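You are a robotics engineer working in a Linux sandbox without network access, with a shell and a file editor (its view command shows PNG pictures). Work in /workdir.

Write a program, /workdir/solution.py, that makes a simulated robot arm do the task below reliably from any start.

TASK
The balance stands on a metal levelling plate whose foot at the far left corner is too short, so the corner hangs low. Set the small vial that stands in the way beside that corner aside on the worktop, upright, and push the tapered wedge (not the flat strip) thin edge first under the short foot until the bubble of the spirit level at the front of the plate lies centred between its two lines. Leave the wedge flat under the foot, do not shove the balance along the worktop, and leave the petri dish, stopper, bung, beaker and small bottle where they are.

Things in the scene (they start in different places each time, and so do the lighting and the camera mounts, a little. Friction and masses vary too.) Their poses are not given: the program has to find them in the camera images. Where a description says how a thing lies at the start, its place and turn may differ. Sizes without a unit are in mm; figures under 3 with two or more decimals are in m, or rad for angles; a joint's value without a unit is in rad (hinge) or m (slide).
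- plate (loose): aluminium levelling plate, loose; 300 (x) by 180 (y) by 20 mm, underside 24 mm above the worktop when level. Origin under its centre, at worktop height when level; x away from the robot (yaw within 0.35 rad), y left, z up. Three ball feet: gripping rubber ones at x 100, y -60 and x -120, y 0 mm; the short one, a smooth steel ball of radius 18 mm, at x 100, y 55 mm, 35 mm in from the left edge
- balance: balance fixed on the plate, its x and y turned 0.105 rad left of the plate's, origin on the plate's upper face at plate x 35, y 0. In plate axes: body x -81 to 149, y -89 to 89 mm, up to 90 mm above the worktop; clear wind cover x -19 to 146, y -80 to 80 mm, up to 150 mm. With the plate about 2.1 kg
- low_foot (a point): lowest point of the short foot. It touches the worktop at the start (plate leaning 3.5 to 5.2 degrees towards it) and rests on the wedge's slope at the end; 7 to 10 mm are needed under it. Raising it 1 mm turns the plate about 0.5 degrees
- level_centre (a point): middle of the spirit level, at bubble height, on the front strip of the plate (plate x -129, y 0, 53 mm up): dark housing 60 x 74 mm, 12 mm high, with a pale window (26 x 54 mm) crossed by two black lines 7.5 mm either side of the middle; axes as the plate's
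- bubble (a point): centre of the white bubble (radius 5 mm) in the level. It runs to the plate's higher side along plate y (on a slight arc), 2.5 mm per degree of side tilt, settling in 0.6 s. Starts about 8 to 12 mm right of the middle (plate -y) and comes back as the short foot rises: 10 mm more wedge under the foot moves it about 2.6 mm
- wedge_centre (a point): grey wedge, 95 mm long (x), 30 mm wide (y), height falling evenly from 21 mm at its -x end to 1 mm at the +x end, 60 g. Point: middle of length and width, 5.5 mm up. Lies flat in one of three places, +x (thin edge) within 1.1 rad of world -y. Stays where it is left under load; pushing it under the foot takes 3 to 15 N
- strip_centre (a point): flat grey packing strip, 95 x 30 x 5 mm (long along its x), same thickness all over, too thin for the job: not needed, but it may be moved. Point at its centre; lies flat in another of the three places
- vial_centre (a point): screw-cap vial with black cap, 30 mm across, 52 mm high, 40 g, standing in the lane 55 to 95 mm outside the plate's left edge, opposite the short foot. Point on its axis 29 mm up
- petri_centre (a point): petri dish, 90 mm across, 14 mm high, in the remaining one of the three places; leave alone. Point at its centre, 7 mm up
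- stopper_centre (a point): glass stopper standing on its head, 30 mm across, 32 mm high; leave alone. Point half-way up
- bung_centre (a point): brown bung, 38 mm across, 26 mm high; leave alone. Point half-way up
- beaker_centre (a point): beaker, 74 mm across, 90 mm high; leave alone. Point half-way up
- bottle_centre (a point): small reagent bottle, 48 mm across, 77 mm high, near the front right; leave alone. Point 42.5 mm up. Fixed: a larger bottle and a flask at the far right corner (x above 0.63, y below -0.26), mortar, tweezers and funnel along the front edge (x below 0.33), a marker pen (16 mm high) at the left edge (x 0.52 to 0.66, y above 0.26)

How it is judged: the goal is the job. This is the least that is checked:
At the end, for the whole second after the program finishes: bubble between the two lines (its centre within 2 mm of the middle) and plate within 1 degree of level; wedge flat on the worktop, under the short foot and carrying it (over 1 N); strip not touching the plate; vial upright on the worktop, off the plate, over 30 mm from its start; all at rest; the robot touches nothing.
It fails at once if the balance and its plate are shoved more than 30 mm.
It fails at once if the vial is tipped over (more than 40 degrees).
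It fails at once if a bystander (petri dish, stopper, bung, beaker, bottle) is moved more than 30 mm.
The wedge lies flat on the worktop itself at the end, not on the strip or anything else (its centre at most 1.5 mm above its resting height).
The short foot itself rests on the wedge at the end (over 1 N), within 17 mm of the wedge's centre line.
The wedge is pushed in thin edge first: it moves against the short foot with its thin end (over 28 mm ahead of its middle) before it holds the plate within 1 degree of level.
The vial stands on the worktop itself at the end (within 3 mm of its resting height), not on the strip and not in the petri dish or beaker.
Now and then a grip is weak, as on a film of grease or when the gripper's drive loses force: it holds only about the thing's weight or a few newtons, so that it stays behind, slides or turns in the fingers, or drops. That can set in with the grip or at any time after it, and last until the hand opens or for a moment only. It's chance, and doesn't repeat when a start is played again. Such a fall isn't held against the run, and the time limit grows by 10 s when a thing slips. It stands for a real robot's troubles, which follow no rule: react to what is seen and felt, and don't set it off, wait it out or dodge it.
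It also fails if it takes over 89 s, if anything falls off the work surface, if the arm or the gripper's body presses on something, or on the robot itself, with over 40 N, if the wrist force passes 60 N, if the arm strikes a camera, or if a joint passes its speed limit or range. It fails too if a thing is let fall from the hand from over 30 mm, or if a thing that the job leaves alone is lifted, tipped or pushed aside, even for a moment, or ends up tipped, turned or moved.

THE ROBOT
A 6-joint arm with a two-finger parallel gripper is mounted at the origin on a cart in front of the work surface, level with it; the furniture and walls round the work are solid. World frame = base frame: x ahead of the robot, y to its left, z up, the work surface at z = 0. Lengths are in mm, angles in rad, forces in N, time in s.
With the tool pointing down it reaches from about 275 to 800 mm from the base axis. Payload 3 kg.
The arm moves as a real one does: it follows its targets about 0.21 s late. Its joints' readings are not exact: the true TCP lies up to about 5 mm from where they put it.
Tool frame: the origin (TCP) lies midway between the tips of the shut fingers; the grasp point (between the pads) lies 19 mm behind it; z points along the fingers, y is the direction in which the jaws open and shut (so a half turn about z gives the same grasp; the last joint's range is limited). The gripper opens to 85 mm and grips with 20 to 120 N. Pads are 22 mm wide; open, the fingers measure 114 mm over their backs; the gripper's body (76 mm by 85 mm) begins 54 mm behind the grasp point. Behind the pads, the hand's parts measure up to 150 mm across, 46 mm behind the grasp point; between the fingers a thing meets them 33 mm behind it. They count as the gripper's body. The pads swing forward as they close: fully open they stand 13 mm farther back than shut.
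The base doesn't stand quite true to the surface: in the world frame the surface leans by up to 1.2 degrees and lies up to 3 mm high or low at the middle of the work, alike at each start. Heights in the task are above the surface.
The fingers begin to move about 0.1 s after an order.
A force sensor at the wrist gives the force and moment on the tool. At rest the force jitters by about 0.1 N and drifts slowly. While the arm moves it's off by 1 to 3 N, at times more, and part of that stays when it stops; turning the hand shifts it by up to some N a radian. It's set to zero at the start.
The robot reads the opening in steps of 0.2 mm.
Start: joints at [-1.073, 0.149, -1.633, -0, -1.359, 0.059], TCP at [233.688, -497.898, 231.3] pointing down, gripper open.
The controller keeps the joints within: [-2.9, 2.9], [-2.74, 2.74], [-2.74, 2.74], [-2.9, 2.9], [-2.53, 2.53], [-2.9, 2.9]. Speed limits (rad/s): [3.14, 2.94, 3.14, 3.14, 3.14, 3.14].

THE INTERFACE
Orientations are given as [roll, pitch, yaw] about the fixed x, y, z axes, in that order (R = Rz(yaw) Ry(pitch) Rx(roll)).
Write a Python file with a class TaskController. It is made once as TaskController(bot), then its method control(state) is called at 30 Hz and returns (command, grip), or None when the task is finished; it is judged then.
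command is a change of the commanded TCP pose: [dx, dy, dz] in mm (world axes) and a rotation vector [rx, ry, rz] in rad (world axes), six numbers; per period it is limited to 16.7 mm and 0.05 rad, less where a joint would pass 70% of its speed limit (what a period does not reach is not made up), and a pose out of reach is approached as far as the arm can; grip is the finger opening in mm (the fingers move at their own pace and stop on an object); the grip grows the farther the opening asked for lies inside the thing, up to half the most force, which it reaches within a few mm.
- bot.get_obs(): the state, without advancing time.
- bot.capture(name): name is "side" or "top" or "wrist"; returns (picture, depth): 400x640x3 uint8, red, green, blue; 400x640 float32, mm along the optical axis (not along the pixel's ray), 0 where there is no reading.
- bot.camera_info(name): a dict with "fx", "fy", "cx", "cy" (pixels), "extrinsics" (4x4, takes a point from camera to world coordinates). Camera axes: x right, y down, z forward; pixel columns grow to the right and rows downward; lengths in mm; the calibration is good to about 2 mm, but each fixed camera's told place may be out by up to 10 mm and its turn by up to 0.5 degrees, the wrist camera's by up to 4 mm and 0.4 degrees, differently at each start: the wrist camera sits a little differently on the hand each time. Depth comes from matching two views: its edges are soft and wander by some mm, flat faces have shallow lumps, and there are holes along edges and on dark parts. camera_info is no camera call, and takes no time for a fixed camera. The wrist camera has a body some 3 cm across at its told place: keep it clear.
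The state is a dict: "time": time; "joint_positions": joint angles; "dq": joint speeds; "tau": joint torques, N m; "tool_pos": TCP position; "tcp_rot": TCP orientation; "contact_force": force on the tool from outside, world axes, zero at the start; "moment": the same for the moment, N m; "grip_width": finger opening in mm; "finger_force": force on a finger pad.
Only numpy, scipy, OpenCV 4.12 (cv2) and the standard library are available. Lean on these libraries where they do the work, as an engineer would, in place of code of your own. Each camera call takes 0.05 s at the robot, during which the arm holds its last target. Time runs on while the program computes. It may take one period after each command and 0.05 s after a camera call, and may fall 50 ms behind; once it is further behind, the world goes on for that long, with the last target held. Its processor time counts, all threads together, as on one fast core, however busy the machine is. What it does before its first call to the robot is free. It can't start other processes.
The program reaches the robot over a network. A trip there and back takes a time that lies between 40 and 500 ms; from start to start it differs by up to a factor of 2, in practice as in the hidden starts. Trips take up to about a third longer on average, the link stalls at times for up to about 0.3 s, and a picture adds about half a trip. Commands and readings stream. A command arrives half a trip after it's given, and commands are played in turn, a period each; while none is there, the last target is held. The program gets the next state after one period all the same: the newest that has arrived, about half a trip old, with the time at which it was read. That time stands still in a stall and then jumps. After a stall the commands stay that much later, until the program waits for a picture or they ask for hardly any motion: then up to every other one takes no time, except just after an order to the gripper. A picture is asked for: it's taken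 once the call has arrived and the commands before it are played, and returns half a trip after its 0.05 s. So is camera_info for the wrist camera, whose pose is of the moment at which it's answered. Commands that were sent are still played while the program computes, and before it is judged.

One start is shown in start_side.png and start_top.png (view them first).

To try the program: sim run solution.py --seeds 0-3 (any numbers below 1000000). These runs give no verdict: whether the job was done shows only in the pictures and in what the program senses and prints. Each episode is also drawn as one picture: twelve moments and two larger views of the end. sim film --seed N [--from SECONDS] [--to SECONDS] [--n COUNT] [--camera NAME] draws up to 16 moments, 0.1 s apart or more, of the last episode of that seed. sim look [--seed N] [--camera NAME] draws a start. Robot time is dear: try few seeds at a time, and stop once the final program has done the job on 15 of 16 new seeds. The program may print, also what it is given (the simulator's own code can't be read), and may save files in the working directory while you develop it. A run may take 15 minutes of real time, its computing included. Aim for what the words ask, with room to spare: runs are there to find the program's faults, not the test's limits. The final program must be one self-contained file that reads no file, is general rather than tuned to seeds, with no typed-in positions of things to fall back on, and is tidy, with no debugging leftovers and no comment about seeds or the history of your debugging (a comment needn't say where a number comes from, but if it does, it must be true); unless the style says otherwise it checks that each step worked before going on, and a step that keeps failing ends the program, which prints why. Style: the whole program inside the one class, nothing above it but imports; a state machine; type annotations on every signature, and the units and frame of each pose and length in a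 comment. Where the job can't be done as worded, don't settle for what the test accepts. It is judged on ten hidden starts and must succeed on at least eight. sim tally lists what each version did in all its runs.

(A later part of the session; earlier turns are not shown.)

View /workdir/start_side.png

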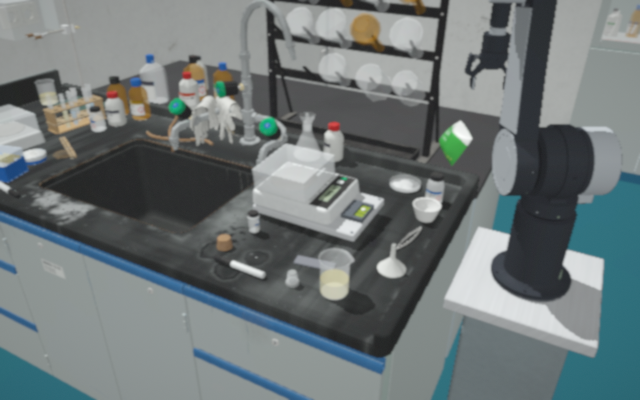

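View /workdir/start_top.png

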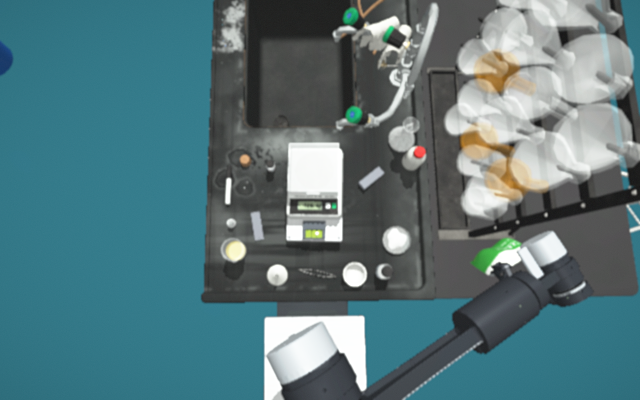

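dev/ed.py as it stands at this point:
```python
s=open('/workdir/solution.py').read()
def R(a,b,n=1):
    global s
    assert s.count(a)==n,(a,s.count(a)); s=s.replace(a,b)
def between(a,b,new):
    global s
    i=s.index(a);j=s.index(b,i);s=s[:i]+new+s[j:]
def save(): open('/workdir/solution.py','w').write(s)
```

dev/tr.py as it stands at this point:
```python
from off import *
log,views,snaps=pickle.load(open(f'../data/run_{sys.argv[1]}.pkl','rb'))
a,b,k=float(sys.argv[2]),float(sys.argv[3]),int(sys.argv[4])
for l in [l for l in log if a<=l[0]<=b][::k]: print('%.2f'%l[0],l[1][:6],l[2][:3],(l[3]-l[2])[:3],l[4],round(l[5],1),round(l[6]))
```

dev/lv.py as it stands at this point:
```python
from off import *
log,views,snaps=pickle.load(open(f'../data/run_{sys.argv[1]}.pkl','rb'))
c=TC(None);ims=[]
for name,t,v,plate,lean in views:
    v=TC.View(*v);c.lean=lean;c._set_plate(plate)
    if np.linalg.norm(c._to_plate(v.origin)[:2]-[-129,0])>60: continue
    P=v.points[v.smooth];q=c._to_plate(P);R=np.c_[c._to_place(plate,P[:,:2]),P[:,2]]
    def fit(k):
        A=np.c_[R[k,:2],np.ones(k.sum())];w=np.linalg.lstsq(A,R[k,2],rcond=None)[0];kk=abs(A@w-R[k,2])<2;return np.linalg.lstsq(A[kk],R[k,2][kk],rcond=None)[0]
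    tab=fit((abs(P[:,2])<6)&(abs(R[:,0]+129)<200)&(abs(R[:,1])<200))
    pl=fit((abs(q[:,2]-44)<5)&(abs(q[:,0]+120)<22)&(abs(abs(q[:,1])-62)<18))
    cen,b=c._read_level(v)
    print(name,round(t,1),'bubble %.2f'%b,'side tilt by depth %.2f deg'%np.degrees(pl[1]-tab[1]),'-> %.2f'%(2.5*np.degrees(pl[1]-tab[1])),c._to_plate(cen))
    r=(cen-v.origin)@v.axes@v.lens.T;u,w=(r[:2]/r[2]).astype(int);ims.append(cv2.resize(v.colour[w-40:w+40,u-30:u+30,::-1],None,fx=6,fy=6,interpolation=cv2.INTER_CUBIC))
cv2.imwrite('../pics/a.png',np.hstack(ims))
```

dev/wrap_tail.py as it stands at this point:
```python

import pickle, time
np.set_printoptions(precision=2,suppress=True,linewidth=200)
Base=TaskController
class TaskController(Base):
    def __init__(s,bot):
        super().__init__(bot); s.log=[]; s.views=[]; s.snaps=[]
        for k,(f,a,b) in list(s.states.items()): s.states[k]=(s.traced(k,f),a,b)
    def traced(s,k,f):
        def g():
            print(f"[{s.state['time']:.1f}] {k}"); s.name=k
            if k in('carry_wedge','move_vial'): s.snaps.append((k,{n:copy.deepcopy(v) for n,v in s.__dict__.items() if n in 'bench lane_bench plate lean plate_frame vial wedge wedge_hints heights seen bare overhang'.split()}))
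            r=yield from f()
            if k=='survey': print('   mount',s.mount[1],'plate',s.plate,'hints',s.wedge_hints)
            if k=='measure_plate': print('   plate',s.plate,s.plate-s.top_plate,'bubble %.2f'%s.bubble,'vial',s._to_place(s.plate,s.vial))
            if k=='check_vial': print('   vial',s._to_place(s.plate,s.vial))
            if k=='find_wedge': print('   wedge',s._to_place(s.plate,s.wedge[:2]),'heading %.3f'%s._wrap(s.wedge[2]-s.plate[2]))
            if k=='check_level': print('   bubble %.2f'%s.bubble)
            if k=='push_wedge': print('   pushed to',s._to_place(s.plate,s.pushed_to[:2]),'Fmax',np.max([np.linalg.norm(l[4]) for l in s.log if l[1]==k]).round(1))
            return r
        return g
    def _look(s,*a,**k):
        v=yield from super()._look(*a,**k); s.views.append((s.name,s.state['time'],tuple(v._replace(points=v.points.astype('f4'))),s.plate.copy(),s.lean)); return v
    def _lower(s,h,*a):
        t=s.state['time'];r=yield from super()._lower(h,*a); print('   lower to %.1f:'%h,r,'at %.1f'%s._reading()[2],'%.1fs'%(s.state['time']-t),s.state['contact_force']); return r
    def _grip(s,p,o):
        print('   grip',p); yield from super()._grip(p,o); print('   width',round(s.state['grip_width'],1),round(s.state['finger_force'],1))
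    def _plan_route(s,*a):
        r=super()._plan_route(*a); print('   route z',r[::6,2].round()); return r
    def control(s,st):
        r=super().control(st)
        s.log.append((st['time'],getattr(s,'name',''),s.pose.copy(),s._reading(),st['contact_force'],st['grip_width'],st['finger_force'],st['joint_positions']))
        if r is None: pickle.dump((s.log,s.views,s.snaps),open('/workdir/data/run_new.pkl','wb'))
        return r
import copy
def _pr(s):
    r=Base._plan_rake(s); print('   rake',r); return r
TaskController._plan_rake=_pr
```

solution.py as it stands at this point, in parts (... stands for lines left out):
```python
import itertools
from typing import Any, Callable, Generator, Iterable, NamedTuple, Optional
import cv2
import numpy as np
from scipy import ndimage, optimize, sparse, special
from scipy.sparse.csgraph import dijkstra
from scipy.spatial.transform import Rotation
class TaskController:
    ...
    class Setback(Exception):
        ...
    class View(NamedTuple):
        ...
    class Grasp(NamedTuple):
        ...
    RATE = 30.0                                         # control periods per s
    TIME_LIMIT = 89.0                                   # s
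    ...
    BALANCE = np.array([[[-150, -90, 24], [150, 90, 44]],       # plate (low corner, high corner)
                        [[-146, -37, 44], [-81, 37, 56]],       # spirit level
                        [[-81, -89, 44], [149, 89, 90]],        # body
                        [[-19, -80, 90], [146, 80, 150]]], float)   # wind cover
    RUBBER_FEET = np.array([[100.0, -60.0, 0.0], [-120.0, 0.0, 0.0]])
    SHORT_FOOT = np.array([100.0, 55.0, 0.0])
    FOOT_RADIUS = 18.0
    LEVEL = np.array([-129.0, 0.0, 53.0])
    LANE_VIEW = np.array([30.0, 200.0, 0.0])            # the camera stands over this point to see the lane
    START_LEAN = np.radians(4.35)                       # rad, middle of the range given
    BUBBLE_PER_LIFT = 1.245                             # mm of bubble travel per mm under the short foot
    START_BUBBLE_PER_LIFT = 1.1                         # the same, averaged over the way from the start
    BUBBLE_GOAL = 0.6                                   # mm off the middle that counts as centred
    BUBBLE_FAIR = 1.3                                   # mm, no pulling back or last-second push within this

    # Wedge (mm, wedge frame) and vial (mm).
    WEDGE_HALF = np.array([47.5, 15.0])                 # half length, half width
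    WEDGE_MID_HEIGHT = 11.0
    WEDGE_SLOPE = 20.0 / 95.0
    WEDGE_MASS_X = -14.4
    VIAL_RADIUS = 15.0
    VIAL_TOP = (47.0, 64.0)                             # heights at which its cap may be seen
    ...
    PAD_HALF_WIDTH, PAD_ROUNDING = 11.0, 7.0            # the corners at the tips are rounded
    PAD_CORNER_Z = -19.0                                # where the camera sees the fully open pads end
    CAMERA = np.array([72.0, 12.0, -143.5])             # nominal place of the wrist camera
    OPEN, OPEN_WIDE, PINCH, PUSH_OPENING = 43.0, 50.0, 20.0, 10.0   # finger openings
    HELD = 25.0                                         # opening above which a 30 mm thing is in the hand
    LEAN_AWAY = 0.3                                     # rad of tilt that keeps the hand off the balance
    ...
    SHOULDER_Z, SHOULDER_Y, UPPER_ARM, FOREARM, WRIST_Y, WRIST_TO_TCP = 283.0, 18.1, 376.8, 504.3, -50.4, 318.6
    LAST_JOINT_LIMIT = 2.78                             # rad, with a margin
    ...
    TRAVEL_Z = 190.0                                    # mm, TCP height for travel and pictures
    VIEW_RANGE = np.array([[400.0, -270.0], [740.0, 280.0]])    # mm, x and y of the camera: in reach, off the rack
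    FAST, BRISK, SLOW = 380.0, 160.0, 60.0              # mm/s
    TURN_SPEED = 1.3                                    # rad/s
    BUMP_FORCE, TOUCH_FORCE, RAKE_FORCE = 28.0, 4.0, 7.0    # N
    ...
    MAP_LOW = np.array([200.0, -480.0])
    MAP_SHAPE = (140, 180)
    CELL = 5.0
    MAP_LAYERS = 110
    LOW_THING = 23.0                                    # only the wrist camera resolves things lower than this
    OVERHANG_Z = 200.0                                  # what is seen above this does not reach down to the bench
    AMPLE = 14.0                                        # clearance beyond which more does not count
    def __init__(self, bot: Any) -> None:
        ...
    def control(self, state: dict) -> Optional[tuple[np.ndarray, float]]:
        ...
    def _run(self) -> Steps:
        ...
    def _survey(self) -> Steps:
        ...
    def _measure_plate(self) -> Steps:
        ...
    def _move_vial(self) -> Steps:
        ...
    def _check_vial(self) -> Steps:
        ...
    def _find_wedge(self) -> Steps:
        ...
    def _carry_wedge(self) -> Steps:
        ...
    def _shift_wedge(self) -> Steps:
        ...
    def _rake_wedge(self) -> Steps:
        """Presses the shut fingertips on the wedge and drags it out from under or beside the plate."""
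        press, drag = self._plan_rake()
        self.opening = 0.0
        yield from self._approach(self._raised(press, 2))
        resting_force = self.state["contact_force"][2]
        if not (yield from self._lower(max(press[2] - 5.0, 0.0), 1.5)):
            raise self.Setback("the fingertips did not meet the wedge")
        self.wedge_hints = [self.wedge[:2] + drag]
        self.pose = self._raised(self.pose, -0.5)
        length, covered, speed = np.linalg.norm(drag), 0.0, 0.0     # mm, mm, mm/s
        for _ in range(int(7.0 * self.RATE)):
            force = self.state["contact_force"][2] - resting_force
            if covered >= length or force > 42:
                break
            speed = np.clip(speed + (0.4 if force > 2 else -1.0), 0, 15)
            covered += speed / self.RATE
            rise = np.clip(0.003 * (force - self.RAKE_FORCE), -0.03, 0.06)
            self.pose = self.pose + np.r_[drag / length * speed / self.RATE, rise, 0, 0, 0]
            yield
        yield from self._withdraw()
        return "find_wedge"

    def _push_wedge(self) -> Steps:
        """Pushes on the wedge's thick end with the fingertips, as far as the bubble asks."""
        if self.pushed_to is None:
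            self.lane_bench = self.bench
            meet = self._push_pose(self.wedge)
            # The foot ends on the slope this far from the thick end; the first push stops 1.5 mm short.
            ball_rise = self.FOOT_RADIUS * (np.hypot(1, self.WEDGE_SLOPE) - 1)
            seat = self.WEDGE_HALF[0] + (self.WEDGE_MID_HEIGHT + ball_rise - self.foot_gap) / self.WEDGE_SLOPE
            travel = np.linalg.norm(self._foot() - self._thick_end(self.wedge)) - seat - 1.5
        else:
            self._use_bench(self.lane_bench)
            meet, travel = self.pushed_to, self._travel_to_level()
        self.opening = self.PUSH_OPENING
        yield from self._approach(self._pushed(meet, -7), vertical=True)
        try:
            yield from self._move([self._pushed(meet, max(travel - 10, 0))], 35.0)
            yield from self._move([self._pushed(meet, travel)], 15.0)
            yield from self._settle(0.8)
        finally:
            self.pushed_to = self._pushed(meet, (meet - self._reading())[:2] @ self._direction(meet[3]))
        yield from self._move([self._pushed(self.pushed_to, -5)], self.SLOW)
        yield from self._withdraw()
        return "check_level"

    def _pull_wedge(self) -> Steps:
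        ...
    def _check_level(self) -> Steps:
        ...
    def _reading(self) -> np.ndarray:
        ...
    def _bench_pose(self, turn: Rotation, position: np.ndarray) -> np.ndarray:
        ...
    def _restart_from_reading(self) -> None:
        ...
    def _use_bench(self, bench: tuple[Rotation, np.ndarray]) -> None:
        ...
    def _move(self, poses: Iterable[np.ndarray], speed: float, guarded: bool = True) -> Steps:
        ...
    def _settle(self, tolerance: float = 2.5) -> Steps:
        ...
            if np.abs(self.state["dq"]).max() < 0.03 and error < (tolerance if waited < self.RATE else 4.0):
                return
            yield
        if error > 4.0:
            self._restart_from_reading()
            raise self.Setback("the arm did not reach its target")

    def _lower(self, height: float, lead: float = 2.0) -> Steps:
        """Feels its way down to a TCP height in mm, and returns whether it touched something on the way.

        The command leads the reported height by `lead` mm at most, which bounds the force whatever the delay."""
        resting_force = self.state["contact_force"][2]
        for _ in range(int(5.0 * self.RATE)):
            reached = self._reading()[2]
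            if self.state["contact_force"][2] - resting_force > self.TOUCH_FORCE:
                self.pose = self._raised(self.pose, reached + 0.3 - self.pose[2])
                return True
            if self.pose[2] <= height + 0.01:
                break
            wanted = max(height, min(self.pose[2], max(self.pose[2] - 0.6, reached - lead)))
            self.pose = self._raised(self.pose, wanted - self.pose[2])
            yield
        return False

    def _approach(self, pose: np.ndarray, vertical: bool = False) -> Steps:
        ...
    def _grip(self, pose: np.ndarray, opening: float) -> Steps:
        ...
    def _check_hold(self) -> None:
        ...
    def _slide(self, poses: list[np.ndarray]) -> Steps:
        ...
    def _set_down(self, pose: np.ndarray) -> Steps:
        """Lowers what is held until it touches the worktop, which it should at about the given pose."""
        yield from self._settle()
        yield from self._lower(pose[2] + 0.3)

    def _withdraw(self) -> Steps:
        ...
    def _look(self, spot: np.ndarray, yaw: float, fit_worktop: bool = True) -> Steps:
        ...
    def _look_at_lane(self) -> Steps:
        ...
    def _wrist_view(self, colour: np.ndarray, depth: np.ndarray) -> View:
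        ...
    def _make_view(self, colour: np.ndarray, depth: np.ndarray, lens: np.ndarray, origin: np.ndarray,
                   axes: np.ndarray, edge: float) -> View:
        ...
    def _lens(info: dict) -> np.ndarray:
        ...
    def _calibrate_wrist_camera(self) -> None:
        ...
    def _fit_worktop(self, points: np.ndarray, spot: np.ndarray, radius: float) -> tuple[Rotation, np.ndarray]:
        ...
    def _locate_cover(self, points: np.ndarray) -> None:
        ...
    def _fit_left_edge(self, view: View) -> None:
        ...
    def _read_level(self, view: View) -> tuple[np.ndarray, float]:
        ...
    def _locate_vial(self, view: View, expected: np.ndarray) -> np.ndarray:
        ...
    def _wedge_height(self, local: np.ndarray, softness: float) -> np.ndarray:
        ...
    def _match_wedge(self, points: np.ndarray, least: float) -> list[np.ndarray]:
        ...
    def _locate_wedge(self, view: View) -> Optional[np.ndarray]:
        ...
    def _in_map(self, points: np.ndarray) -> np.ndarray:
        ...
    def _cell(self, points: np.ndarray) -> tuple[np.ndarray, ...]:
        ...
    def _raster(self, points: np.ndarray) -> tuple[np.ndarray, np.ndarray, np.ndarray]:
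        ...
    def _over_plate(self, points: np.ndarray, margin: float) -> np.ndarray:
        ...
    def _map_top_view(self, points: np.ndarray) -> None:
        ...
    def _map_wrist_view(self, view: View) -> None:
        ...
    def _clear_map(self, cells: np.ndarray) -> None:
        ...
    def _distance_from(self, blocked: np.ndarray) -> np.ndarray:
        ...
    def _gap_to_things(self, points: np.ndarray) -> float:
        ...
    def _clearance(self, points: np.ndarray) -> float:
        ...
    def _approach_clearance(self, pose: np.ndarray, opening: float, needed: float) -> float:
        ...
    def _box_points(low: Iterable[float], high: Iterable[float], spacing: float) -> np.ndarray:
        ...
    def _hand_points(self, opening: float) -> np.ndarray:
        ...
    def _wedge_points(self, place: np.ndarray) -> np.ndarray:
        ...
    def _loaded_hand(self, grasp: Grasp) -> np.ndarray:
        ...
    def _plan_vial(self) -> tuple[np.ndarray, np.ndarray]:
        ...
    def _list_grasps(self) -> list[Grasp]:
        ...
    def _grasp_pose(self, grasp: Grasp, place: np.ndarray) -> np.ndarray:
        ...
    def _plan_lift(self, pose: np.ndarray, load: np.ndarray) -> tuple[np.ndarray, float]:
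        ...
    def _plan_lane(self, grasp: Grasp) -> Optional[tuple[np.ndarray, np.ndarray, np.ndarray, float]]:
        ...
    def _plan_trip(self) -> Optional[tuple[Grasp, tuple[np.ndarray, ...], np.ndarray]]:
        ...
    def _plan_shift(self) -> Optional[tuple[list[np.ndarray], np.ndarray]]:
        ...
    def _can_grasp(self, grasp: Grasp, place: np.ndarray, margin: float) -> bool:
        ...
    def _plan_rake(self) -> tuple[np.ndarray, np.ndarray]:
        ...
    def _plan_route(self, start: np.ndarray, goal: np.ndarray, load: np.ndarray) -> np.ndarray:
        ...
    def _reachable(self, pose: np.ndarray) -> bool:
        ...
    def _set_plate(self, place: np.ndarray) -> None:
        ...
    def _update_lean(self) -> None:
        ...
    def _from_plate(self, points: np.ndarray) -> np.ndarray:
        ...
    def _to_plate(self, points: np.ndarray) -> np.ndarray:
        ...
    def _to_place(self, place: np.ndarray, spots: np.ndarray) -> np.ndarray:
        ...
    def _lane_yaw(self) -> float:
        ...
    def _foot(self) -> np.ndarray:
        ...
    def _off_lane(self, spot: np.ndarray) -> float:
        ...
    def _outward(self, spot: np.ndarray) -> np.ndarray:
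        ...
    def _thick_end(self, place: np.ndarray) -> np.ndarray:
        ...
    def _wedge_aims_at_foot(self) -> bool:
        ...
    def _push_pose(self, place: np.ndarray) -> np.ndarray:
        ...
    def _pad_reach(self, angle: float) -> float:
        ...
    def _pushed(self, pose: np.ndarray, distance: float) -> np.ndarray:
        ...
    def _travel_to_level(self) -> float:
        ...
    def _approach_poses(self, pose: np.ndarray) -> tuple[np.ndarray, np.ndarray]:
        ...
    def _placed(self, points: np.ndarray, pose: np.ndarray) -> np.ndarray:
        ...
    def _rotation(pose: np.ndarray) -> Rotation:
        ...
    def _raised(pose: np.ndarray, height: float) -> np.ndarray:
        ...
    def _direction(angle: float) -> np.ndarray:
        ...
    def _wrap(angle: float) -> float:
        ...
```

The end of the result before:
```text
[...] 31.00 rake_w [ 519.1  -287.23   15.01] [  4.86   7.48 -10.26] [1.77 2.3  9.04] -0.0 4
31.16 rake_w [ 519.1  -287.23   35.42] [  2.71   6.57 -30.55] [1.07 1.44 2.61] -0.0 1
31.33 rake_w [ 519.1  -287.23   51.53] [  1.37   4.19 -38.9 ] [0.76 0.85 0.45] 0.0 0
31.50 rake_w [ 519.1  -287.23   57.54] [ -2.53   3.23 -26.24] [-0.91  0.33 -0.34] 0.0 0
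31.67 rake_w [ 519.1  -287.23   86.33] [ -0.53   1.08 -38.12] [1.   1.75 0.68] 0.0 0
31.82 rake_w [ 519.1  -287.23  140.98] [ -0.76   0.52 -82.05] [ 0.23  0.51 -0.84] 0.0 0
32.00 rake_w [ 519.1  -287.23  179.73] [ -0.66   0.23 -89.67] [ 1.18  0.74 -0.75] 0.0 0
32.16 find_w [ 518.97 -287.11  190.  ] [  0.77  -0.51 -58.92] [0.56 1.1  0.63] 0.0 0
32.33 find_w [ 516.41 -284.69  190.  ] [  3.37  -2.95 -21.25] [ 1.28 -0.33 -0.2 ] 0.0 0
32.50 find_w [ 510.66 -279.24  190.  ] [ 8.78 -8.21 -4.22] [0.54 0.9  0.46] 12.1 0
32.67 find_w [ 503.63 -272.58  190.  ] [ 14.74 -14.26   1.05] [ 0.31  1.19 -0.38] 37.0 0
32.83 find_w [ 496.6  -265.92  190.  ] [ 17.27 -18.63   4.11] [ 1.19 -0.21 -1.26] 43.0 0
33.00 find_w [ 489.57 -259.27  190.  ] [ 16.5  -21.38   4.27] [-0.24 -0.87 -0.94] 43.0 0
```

```bash
cd /workdir/dev; python3 - <<'E'
from ed import *
R("lead: float = 2.0)","lead: float = 2.7)")
R("self._lower(pose[2] + 0.3)","self._lower(pose[2] + 1.0)")
R("np.clip(0.003 * (force - self.RAKE_FORCE), -0.03, 0.06)","np.clip(0.005 * (force - self.RAKE_FORCE), -0.03, 0.1)")
R("the first push stops 1.5 mm short","the first push stops 0.5 mm short")
R("- seat - 1.5","- seat - 0.5")
R("BUBBLE_GOAL = 0.6 ","BUBBLE_GOAL = 0.7 ")
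save()
E
sed -i "s#'/workdir/data/run_new.pkl'#'/workdir/data/run_SEED.pkl'#" wrap_tail.py
cat > go.sh <<'E'
#!/bin/bash
cd /workdir
for s in "$@"; do cat solution.py dev/wrap_tail.py $EXTRA | sed "s/run_SEED/run_$s/" > dev/wrapped_$s.py; sim run dev/wrapped_$s.py --seeds $s > data/out_$s.txt 2>&1 & done; wait
for s in "$@"; do grep -v -e '^1 run' -e printed: data/out_$s.txt; rm dev/wrapped_$s.py; done
E
./go.sh 19 15 52
```

```text
seed 19: stopped at 46.03 s: the program stopped with an error, or used up its computing time (46.03 s, 4.98 s of it while the program computed)
  peaks (forces smoothed over 0.04 s; joint_speed as a share of its limit): {'wrist_N': 10.78, 'joint_speed': 0.39}
    Traceback (most recent call last):
      File "/workdir/dev/wrapped_19.py", line 1201, in control
        if r is None: pickle.dump((s.log,s.views,s.snaps),open('/workdir/data/run_19.pkl','wb'))
                      ~~~~~~~~~~~^^^^^^^^^^^^^^^^^^^^^^^^^^^^^^^^^^^^^^^^^^^^^^^^^^^^^^^^^^^^^^^
    OSError: [Errno 27] File too large
    [0.0] survey
       mount [  72.85   14.42 -143.63] plate [569.34 -83.47  -0.26] hints [array([442.5, 302.5])]
    [0.0] measure_plate
       plate [558.82 -94.74  -0.27] [-10.52 -11.27  -0.01] bubble -8.26 vial [104.83 162.36]
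    [5.8] move_vial
       grip [699.43  28.95  17.     0.78   0.3    0.  ]
       lower to 17.0: False at 19.5 0.4s [-1.28 -0.39 -0.06]
       width 28.4 40.0
       lower to 18.0: False at 20.6 1.5s [-0.99 -0.54 -0.36]
    [14.5] check_vial
       vial [ 16.25 214.91]
    [16.2] find_wedge
    25.7 s, find_wedge: no wedge is to be seen lying flat on the worktop
    [25.7] find_wedge
    35.8 s, find_wedge: no wedge is to be seen lying flat on the worktop
    [35.8] find_wedge
    46.0 s, find_wedge: no wedge is to be seen lying flat on the worktop
    giving up: no wedge is to be seen lying flat on the worktop
seed 19 drawn, picture: /workdir/pics/film_40_19.png
seed 15: stopped at 32.86 s: the force at the wrist passed 60 N (32.86 s, 1.48 s of it while the program computed)
  peaks (forces smoothed over 0.04 s; joint_speed as a share of its limit): {'wrist_N': 89.86, 'joint_speed': 0.56}
    [0.0] survey
       mount [  71.37   15.98 -141.13] plate [ 532.75 -101.65   -0.27] hints [array([ 527.5, -217.5])]
    [0.0] measure_plate
       plate [ 531.12 -110.05   -0.28] [-1.63 -8.4  -0.01] bubble -9.04 vial [104.74 156.61]
    [5.5] move_vial
       grip [672.02   6.42  17.     1.06   0.3    0.  ]
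       lower to 17.0: False at 19.5 0.4s [-2.33 -1.51  0.42]
       width 27.9 58.8
       lower to 18.0: False at 20.5 0.8s [-2.29 -1.72  1.06]
    [13.2] check_vial
       vial [190.52 135.33]
    [14.8] find_wedge
       wedge [  20.57 -112.18] heading 0.062
    [17.0] carry_wedge
    [17.0] shift_wedge
    [17.0] rake_wedge
       rake (array([ 480.94, -214.95,   20.97,   -1.85,    0.15,    0.  ]), array([-13.77, -48.07]))
       lower to 16.0: True at 20.9 1.4s [-0.1  -0.82  4.53]
    [26.8] find_wedge
       wedge [  18.39 -150.9 ] heading 0.127
    [29.2] carry_wedge
       route z [77. 70. 41. 54. 63. 63. 63. 39. 34. 33. 33. 33. 21. 19.]
       grip [ 471.67 -254.74    5.44    2.99    0.45    0.  ]
seed 15 drawn, picture: /workdir/pics/film_41_15.png
seed 52: ran (58.42 s, 1.81 s of it while the program computed)
  peaks (forces smoothed over 0.04 s; joint_speed as a share of its limit): {'wrist_N': 14.04, 'joint_speed': 0.41}
    [0.0] survey
       mount [  74.89   12.74 -147.21] plate [535.49  -0.59  -0.3 ] hints [array([ 477.5, -262.5])]
    [0.0] measure_plate
       plate [531.68   9.21  -0.3 ] [-3.81  9.8   0.01] bubble -8.84 vial [ 94.71 146.61]
    [5.9] move_vial
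       grip [663.84 115.8   17.     1.34   0.3    0.  ]
       lower to 17.0: False at 19.4 0.5s [ 1.37 -0.09 -0.24]
       width 27.7 59.8
       lower to 18.0: False at 20.5 0.8s [ 1.4   0.03 -0.29]
    [13.6] check_vial
       vial [181.57 152.74]
    [15.3] find_wedge
       wedge [  15.   -273.17] heading -2.351
    [17.6] carry_wedge
       route z [47. 69. 64. 60. 64. 62. 62. 62. 66. 74. 66. 33. 32. 31. 27.]
       grip [ 482.74 -247.37    4.49    0.49    0.3     0.  ]
       lower to 4.5: False at 6.8 0.5s [ 0.92 -0.19 -0.37]
       width 28.2 61.7
       lower to 5.5: False at 7.8 1.5s [ 1.04 -0.24 -0.78]
    34.4 s, carry_wedge: the arm did not reach its target
    [36.0] find_wedge
    38.6 s, find_wedge: the arm did not reach its target
    [38.6] find_wedge
       wedge [ 96.25 166.16] heading -1.560
    [39.5] push_wedge
       pushed to [ 98.02 128.31] Fmax 15.8
    [47.4] check_level
       bubble -1.89
    [49.4] push_wedge
       pushed to [ 98.2  121.81] Fmax 15.8
    [54.9] check_level
       bubble -0.02
    done at 56.9 s: the bubble is -0.02 mm off the middle
seed 52 drawn, picture: /workdir/pics/film_42_52.png
```

```bash
cd /workdir/dev; python3 tr.py 52 28 35 6;  python3 tr.py 52 36 39 8; ls -la ../data/run_*; ulimit -f
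```

View /workdir/pics/film_41_15.png

```bash
cd /workdir; sim film --seed 19 --from 18 --to 26 --n 9 --camera wrist
```

```text
28.02 carry_ [578.05 202.5   31.84] [-62.15   6.57   6.21] [-0.55  0.47  0.25] 28.2 60
28.22 carry_ [609.99 201.84  31.52] [-64.25   8.35   3.28] [-0.09 -0.64 -0.74] 28.2 60
28.43 carry_ [640.41 195.05  30.47] [-61.22  15.61   3.81] [ 0.34 -0.19 -1.62] 28.2 60
28.62 carry_ [664.64 181.48  29.19] [-53.56  27.84   4.59] [ 0.71 -0.58  0.67] 28.2 60
28.82 carry_ [677.38 173.67  27.04] [-36.8   27.47   5.3 ] [ 1.13 -0.76 -0.79] 28.2 60
29.01 carry_ [682.77 171.78  24.07] [-22.08  17.99   6.26] [ 0.06  0.82 -0.4 ] 28.2 60
29.23 carry_ [685.38 170.8   22.45] [-9.02  6.04  5.91] [ 0.7  -0.38 -0.36] 28.2 60
29.43 carry_ [685.74 170.66  15.58] [-5.5   2.4   5.53] [ 2.09  0.36 -1.77] 28.2 60
29.62 carry_ [685.74 170.66  11.49] [-2.81  1.77  9.04] [ 0.3  -0.25  0.16] 28.2 60
29.82 carry_ [685.74 170.66  11.49] [-0.32  0.74  4.21] [ 1.47  0.3  -0.63] 28.2 60
30.02 carry_ [685.74 170.66  11.49] [0.39 0.2  2.48] [ 1.33  0.12 -0.42] 28.2 60
30.23 carry_ [685.74 170.66  10.86] [0.52 0.05 2.7 ] [ 1.16 -0.24 -0.59] 28.2 60
30.42 carry_ [685.74 170.66  10.69] [0.63 0.04 2.7 ] [ 1.07 -0.18 -0.25] 28.2 60
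30.62 carry_ [685.74 170.66  10.59] [0.72 0.06 2.7 ] [ 1.12  0.05 -0.57] 28.2 60
30.82 carry_ [685.74 170.66   9.2 ] [ 0.33 -0.12  2.7 ] [ 0.92 -0.35 -0.77] 28.2 60
31.02 carry_ [685.74 170.66   8.35] [ 0.17 -0.19  2.7 ] [ 0.71 -0.09 -0.81] 28.2 60
31.23 carry_ [685.74 170.66   7.13] [ 0.26 -0.13  2.7 ] [ 0.9  -0.37 -1.03] 28.2 60
31.42 carry_ [685.74 170.66   6.  ] [ 0.04 -0.21  2.7 ] [ 1.07  0.05 -0.47] 28.2 60
31.62 carry_ [685.74 170.66   6.49] [-0.19 -0.28  0.83] [ 1.19  0.07 -0.76] 28.2 60
31.82 carry_ [685.74 170.66   7.99] [-0.11 -0.23 -1.66] [ 0.94  0.03 -0.74] 28.2 60
32.02 carry_ [683.4  163.01   7.99] [ 2.4   7.13 -1.57] [ 1.02 -0.23 -0.69] 28.2 60
32.23 carry_ [680.23 152.69   7.99] [ 4.19 16.72 -2.54] [ 3.13  2.19 14.93] 28.2 61
32.42 carry_ [679.88 151.54   7.99] [ 0.91 14.61 -2.54] [ 2.13  2.24 10.85] 28.2 61
32.62 carry_ [679.88 151.54   7.99] [-1.77  7.84 -2.58] [0.98 1.73 9.64] 28.2 61
32.83 carry_ [679.88 151.54   7.99] [-2.24  6.11 -2.59] [1.54 1.35 9.48] 28.2 61
33.01 carry_ [679.88 151.54   7.99] [-2.3   5.9  -2.59] [1.83 1.67 9.68] 28.2 61
33.22 carry_ [679.88 151.54   7.99] [-2.31  5.85 -2.6 ] [1.65 1.67 9.86] 28.2 61
33.42 carry_ [679.88 151.54   7.99] [-2.31  5.85 -2.6 ] [1.84 1.6  9.65] 28.2 61
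33.57 carry_ [679.88 151.54   7.99] [-2.31  5.85 -2.59] [1.77 1.68 9.74] 28.2 61
33.83 carry_ [679.88 151.54   7.99] [-2.31  5.85 -2.6 ] [1.79 1.67 9.78] 28.2 61
34.02 carry_ [679.88 151.54   7.99] [-2.31  5.86 -2.6 ] [1.78 1.68 9.82] 28.2 61
34.23 carry_ [679.88 151.54   7.99] [-2.31  5.85 -2.59] [1.68 1.61 9.69] 28.2 61
34.42 carry_ [677.58 157.39   5.4 ] [-0. -0. -0.] [1.76 1.43 9.69] 28.2 61
34.62 carry_ [677.58 157.39   5.4 ] [-0.17 -0.09 -0.25] [ 1.26 -0.24 -0.65] 30.6 0
34.83 carry_ [678.36 159.93  13.89] [-0.81 -5.64 -9.01] [ 1.01 -0.05 -0.26] 43.0 0
36.02 find_w [687.49 190.58 190.  ] [  2.87  -3.92 -46.63] [ 0.85 -0.53  0.6 ] 43.0 0
36.29 find_w [662.13 124.81 190.  ] [28.25 65.88 -1.73] [0.73 1.03 0.14] 43.0 0
36.56 find_w [647.61  87.17 190.  ] [28.27 63.71  3.09] [-0.08  1.07 -0.81] 43.0 0
36.82 find_w [647.61  87.17 190.  ] [7.27 7.71 5.5 ] [ 0.61 -0.94  0.45] 43.0 0
37.09 find_w [647.61  87.17 190.  ] [ 2.99 -4.49  3.53] [ 1.25 -0.24 -0.14] 43.0 0
37.36 find_w [647.61  87.17 190.  ] [ 2.46 -5.61  3.11] [1.1  0.15 0.11] 43.0 0
37.62 find_w [647.61  87.17 190.  ] [ 2.4  -5.98  3.15] [1.15 0.01 0.07] 43.0 0
37.89 find_w [647.61  87.17 190.  ] [ 2.39 -6.06  3.14] [1.08 0.07 0.14] 43.0 0
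38.16 find_w [647.61  87.17 190.  ] [ 2.39 -6.07  3.14] [1.01 0.21 0.14] 43.0 0
38.42 find_w [647.61  87.17 190.  ] [ 2.4  -6.07  3.14] [1.   0.28 0.11] 43.0 0
38.69 find_w [647.61  87.17 190.  ] [ 2.4  -6.07  3.14] [ 0.93  0.07 -0.04] 43.0 0
38.95 find_w [647.61  87.17 190.  ] [ 1.73 -6.2   1.55] [ 1.04  0.22 -0.45] 43.0 0
-rw-r--r-- 1 agent agent 48923542 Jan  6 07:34 ../data/run_10.pkl
-rw-r--r-- 1 agent agent 67108864 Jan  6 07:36 ../data/run_19.pkl
-rw-r--r-- 1 agent agent 37022212 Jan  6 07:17 ../data/run_3.pkl
-rw-r--r-- 1 agent agent 26744856 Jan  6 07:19 ../data/run_4.pkl
-rw-r--r-- 1 agent agent 37030302 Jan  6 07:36 ../data/run_52.pkl
-rw-r--r-- 1 agent agent 38383190 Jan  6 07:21 ../data/run_56.pkl
unlimited
```

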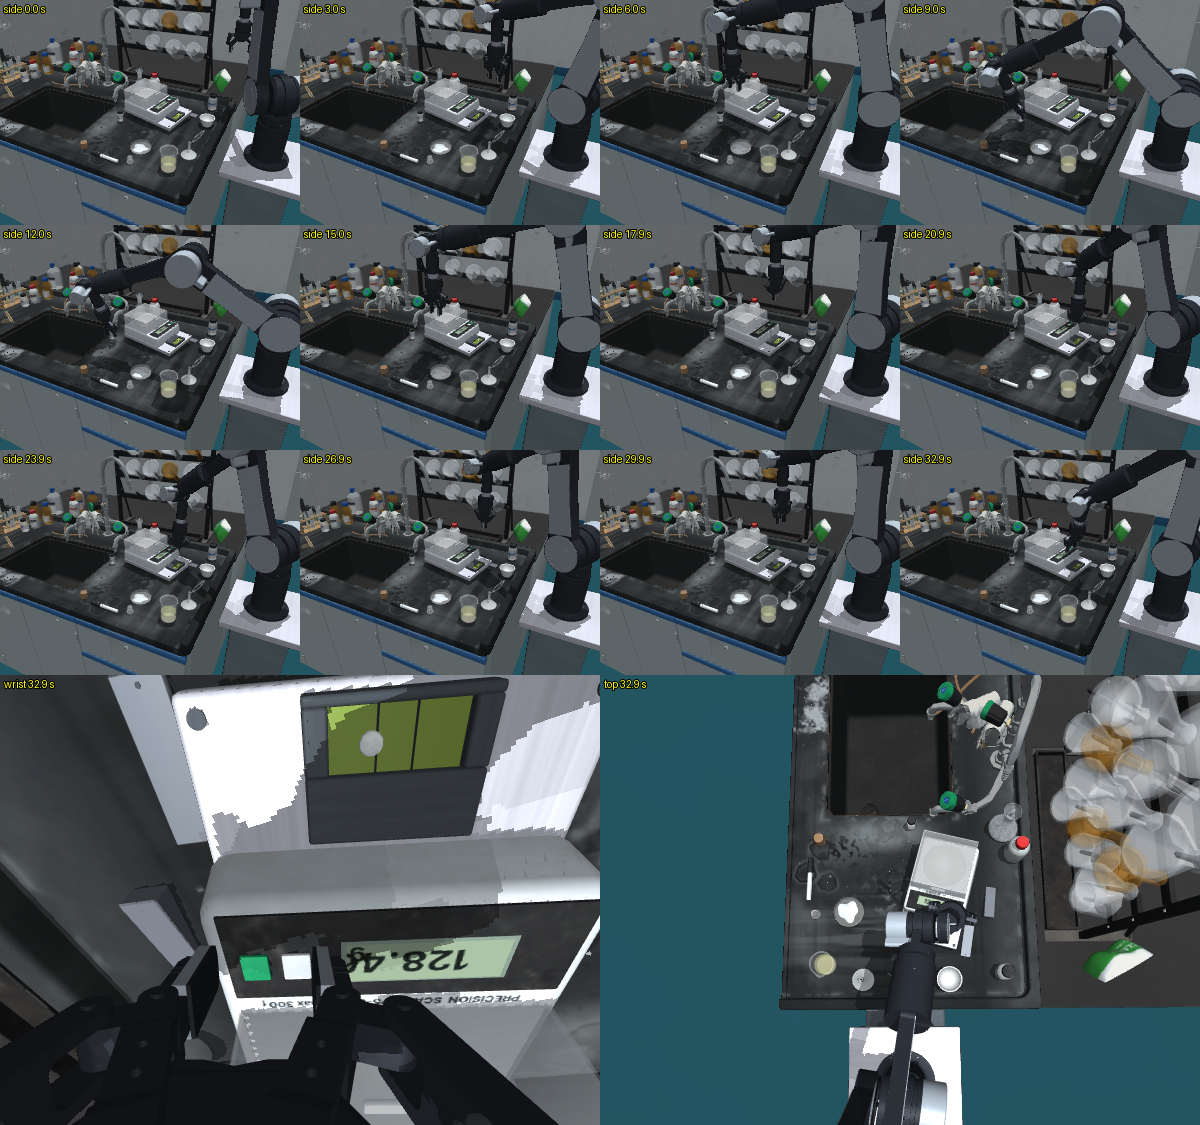

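```text
picture: /workdir/pics/part_0_19.png
```

View /workdir/pics/part_0_19.png

```bash
cd /workdir/dev; python3 tr.py 52 41.5 46.5 6;python3 tr.py 10 58.5 64.5 8; python3 lv.py 52; python3 lv.py 10
```

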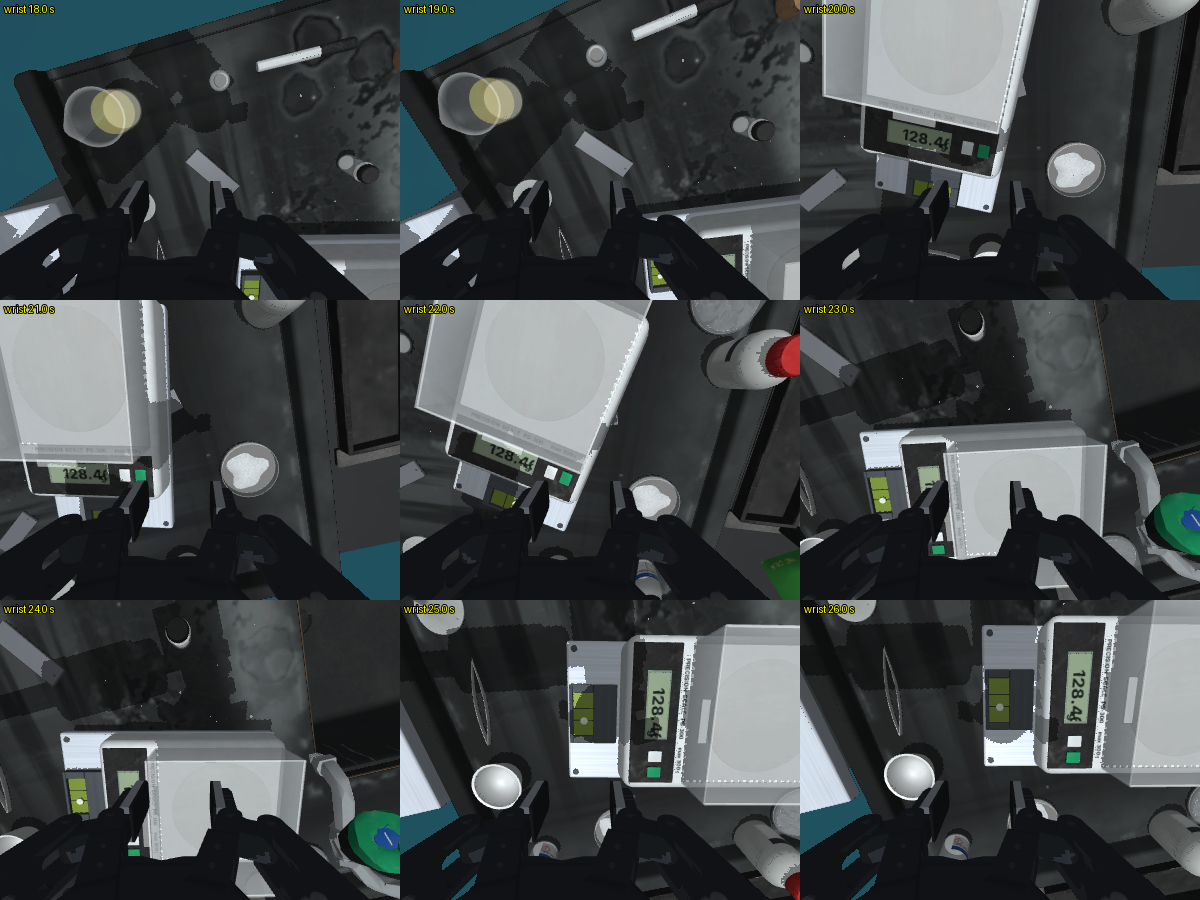

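```text
41.52 push_w [690.   200.63  16.9 ] [-0.41  0.62 29.15] [ 1.73  0.25 -0.56] 9.9 0
41.72 push_w [690.   200.63   6.9 ] [ 1.83  0.78 27.14] [ 1.64 -0.82 -0.03] 9.9 0
41.91 push_w [690.   200.63   5.99] [ 2.53  1.04 12.79] [ 0.99 -0.68  0.35] 9.9 0
42.11 push_w [689.94 200.41   5.99] [0.58 0.4  2.44] [ 0.71 -0.4  -0.22] 9.9 0
42.31 push_w [688.44 195.01   5.99] [1.92 5.75 0.81] [1.16 0.03 0.5 ] 9.9 0
42.51 push_w [686.57 188.27   5.99] [ 2.53 11.82 -1.13] [ 0.75 -0.58  0.64] 9.9 0
42.71 push_w [684.7  181.52   5.99] [ 1.96 17.02 -4.2 ] [4.25 2.77 4.12] 10.1 2
42.91 push_w [682.83 174.78   5.99] [ 1.13 19.57 -4.33] [3.   5.4  5.73] 9.9 3
43.12 push_w [680.96 168.03   5.99] [ 0.95 19.3  -4.36] [2.89 5.71 6.3 ] 9.9 3
43.32 push_w [679.09 161.28   5.99] [ 0.95 19.2  -4.4 ] [2.48 5.16 5.19] 9.9 3
43.51 push_w [677.23 154.54   5.99] [ 1.03 19.4  -4.44] [2.07 5.02 4.75] 9.9 3
43.72 push_w [675.36 147.79   5.99] [ 0.9  18.6  -4.39] [1.71 3.01 1.75] 9.9 1
43.91 push_w [673.49 141.05   5.99] [ 1.78 14.23 -2.7 ] [0.98 0.3  0.2 ] 9.9 0
44.12 push_w [671.62 134.3    5.99] [ 3.2  12.5  -0.53] [ 0.91 -0.16  0.82] 9.9 0
44.31 push_w [669.75 127.55   5.99] [ 3.59 12.94 -0.17] [1.91 3.38 0.14] 9.9 2
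44.51 push_w [667.88 120.81   5.99] [ 3.82 13.64  0.2 ] [2.11 4.26 0.48] 9.9 2
44.72 push_w [666.03 114.14   5.99] [ 3.47 12.58 -0.03] [2.35 4.23 0.12] 9.9 2
44.92 push_w [665.41 111.9    5.99] [ 2.15  7.86 -0.11] [ 1.64  3.93 -0.99] 9.9 2
45.12 push_w [664.69 109.29   5.99] [ 1.28  4.69 -0.04] [ 1.98  3.24 -0.38] 9.9 2
45.31 push_w [663.89 106.4    5.99] [ 1.47  5.22 -0.04] [ 2.34  3.88 -1.03] 9.9 2
45.51 push_w [663.09 103.51   5.99] [ 1.46  5.46 -0.1 ] [ 1.89  3.59 -1.51] 9.9 2
45.71 push_w [662.82 102.55   5.99] [ 0.94  3.5  -0.05] [ 2.46  3.7  -1.68] 9.9 2
45.92 push_w [662.82 102.55   5.99] [0.27 0.88 0.05] [ 2.01  3.42 -1.16] 9.9 2
46.12 push_w [664.38 108.16   6.56] [-1.49 -5.51 -0.54] [ 2.05  3.6  -1.16] 9.9 2
46.32 push_w [665.64 112.72  21.85] [ -2.75 -10.09 -15.81] [ 2.06  3.55 -1.29] 9.9 2
58.51 push_w [712.49 103.11  10.54] [ 1.1   0.32 29.88] [ 2.05 -2.71  0.12] 9.9 0
58.77 push_w [712.49 103.11   5.99] [ 0.1  -0.21 12.09] [ 1.81 -1.96  0.56] 9.9 0
59.04 push_w [712.34 102.42   5.99] [0.15 0.44 1.68] [ 1.96 -1.54  0.34] 9.9 0
59.31 push_w [710.54  93.98   5.99] [1.96 8.84 0.68] [ 2.16 -1.54  0.3 ] 9.9 0
59.58 push_w [708.59  84.85   5.99] [ 0.03 15.82 -4.67] [4.32 4.35 5.79] 9.9 3
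59.84 push_w [706.64  75.73   5.99] [ 1.72 12.63 -1.16] [ 2.14 -1.39  0.02] 9.9 0
60.11 push_w [704.69  66.6    5.99] [ 2.51 11.49  0.31] [ 1.65 -1.71  0.5 ] 9.9 0
60.38 push_w [702.74  57.47   5.99] [ 2.6  11.52  0.51] [ 2.26 -1.31  0.19] 9.9 0
60.64 push_w [700.79  48.34   5.99] [ 2.62 11.56  0.55] [ 2.16 -1.28  0.06] 9.9 0
60.91 push_w [698.84  39.22   5.99] [ 2.63 11.57  0.56] [ 1.9  -1.08 -0.01] 9.9 0
61.17 push_w [696.89  30.09   5.99] [ 2.63 11.57  0.57] [ 2.47 -1.29  0.34] 9.9 0
61.44 push_w [694.94  20.96   5.99] [ 2.63 11.57  0.57] [ 2.02 -1.51 -0.08] 9.9 0
61.71 push_w [692.99  11.84   5.99] [ 2.63 11.57  0.56] [ 1.22 -1.79 -0.16] 9.9 0
61.98 push_w [691.04   2.71   5.99] [ 2.63 11.56  0.57] [ 2.35 -1.74 -0.04] 9.9 0
62.23 push_w [689.09  -6.42   5.99] [ 2.69 11.85  0.56] [ 2.09 -1.7   0.18] 9.9 0
62.50 push_w [687.14 -15.55   5.99] [ 3.28 13.14  0.69] [3.55 4.72 1.21] 9.9 3
62.77 push_w [685.19 -24.67   5.99] [ 3.08 13.06  0.65] [3.86 3.58 0.15] 9.9 3
63.04 push_w [684.46 -28.06   5.99] [1.66 6.96 0.55] [ 3.25  2.55 -0.39] 9.9 2
63.31 push_w [683.65 -31.87   5.99] [1.11 4.5  0.52] [ 2.9   2.81 -0.44] 9.9 2
63.58 push_w [682.81 -35.78   5.99] [1.16 4.87 0.5 ] [ 3.56  2.7  -0.54] 9.9 2
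63.84 push_w [682.5  -37.25   5.99] [0.6  2.37 0.5 ] [ 2.98  2.79 -1.  ] 9.9 2
64.11 push_w [683.55 -32.34   5.99] [-0.96 -4.93  0.51] [ 2.98  2.7  -1.02] 9.9 2
64.38 push_w [684.68 -27.05  21.85] [ -2.1  -10.34 -15.34] [ 2.91  2.65 -1.18] 9.9 2
measure_plate 4.0 bubble -8.84 side tilt by depth -4.15 deg -> -10.38 [-135.6     6.54   53.  ]
check_level 49.4 bubble -1.89 side tilt by depth -1.08 deg -> -2.69 [-129.97   -4.08   53.  ]
check_level 56.9 bubble -0.02 side tilt by depth -0.14 deg -> -0.34 [-129.38   -1.9    53.  ]
measure_plate 3.7 bubble -8.89 side tilt by depth -4.13 deg -> -10.33 [-130.23   -5.51   53.  ]
check_level 67.4 bubble -0.66 side tilt by depth -0.66 deg -> -1.64 [-129.69   -4.11   53.  ]
check_level 74.5 bubble -0.14 side tilt by depth -0.05 deg -> -0.14 [-128.9    -0.89   53.  ]
```

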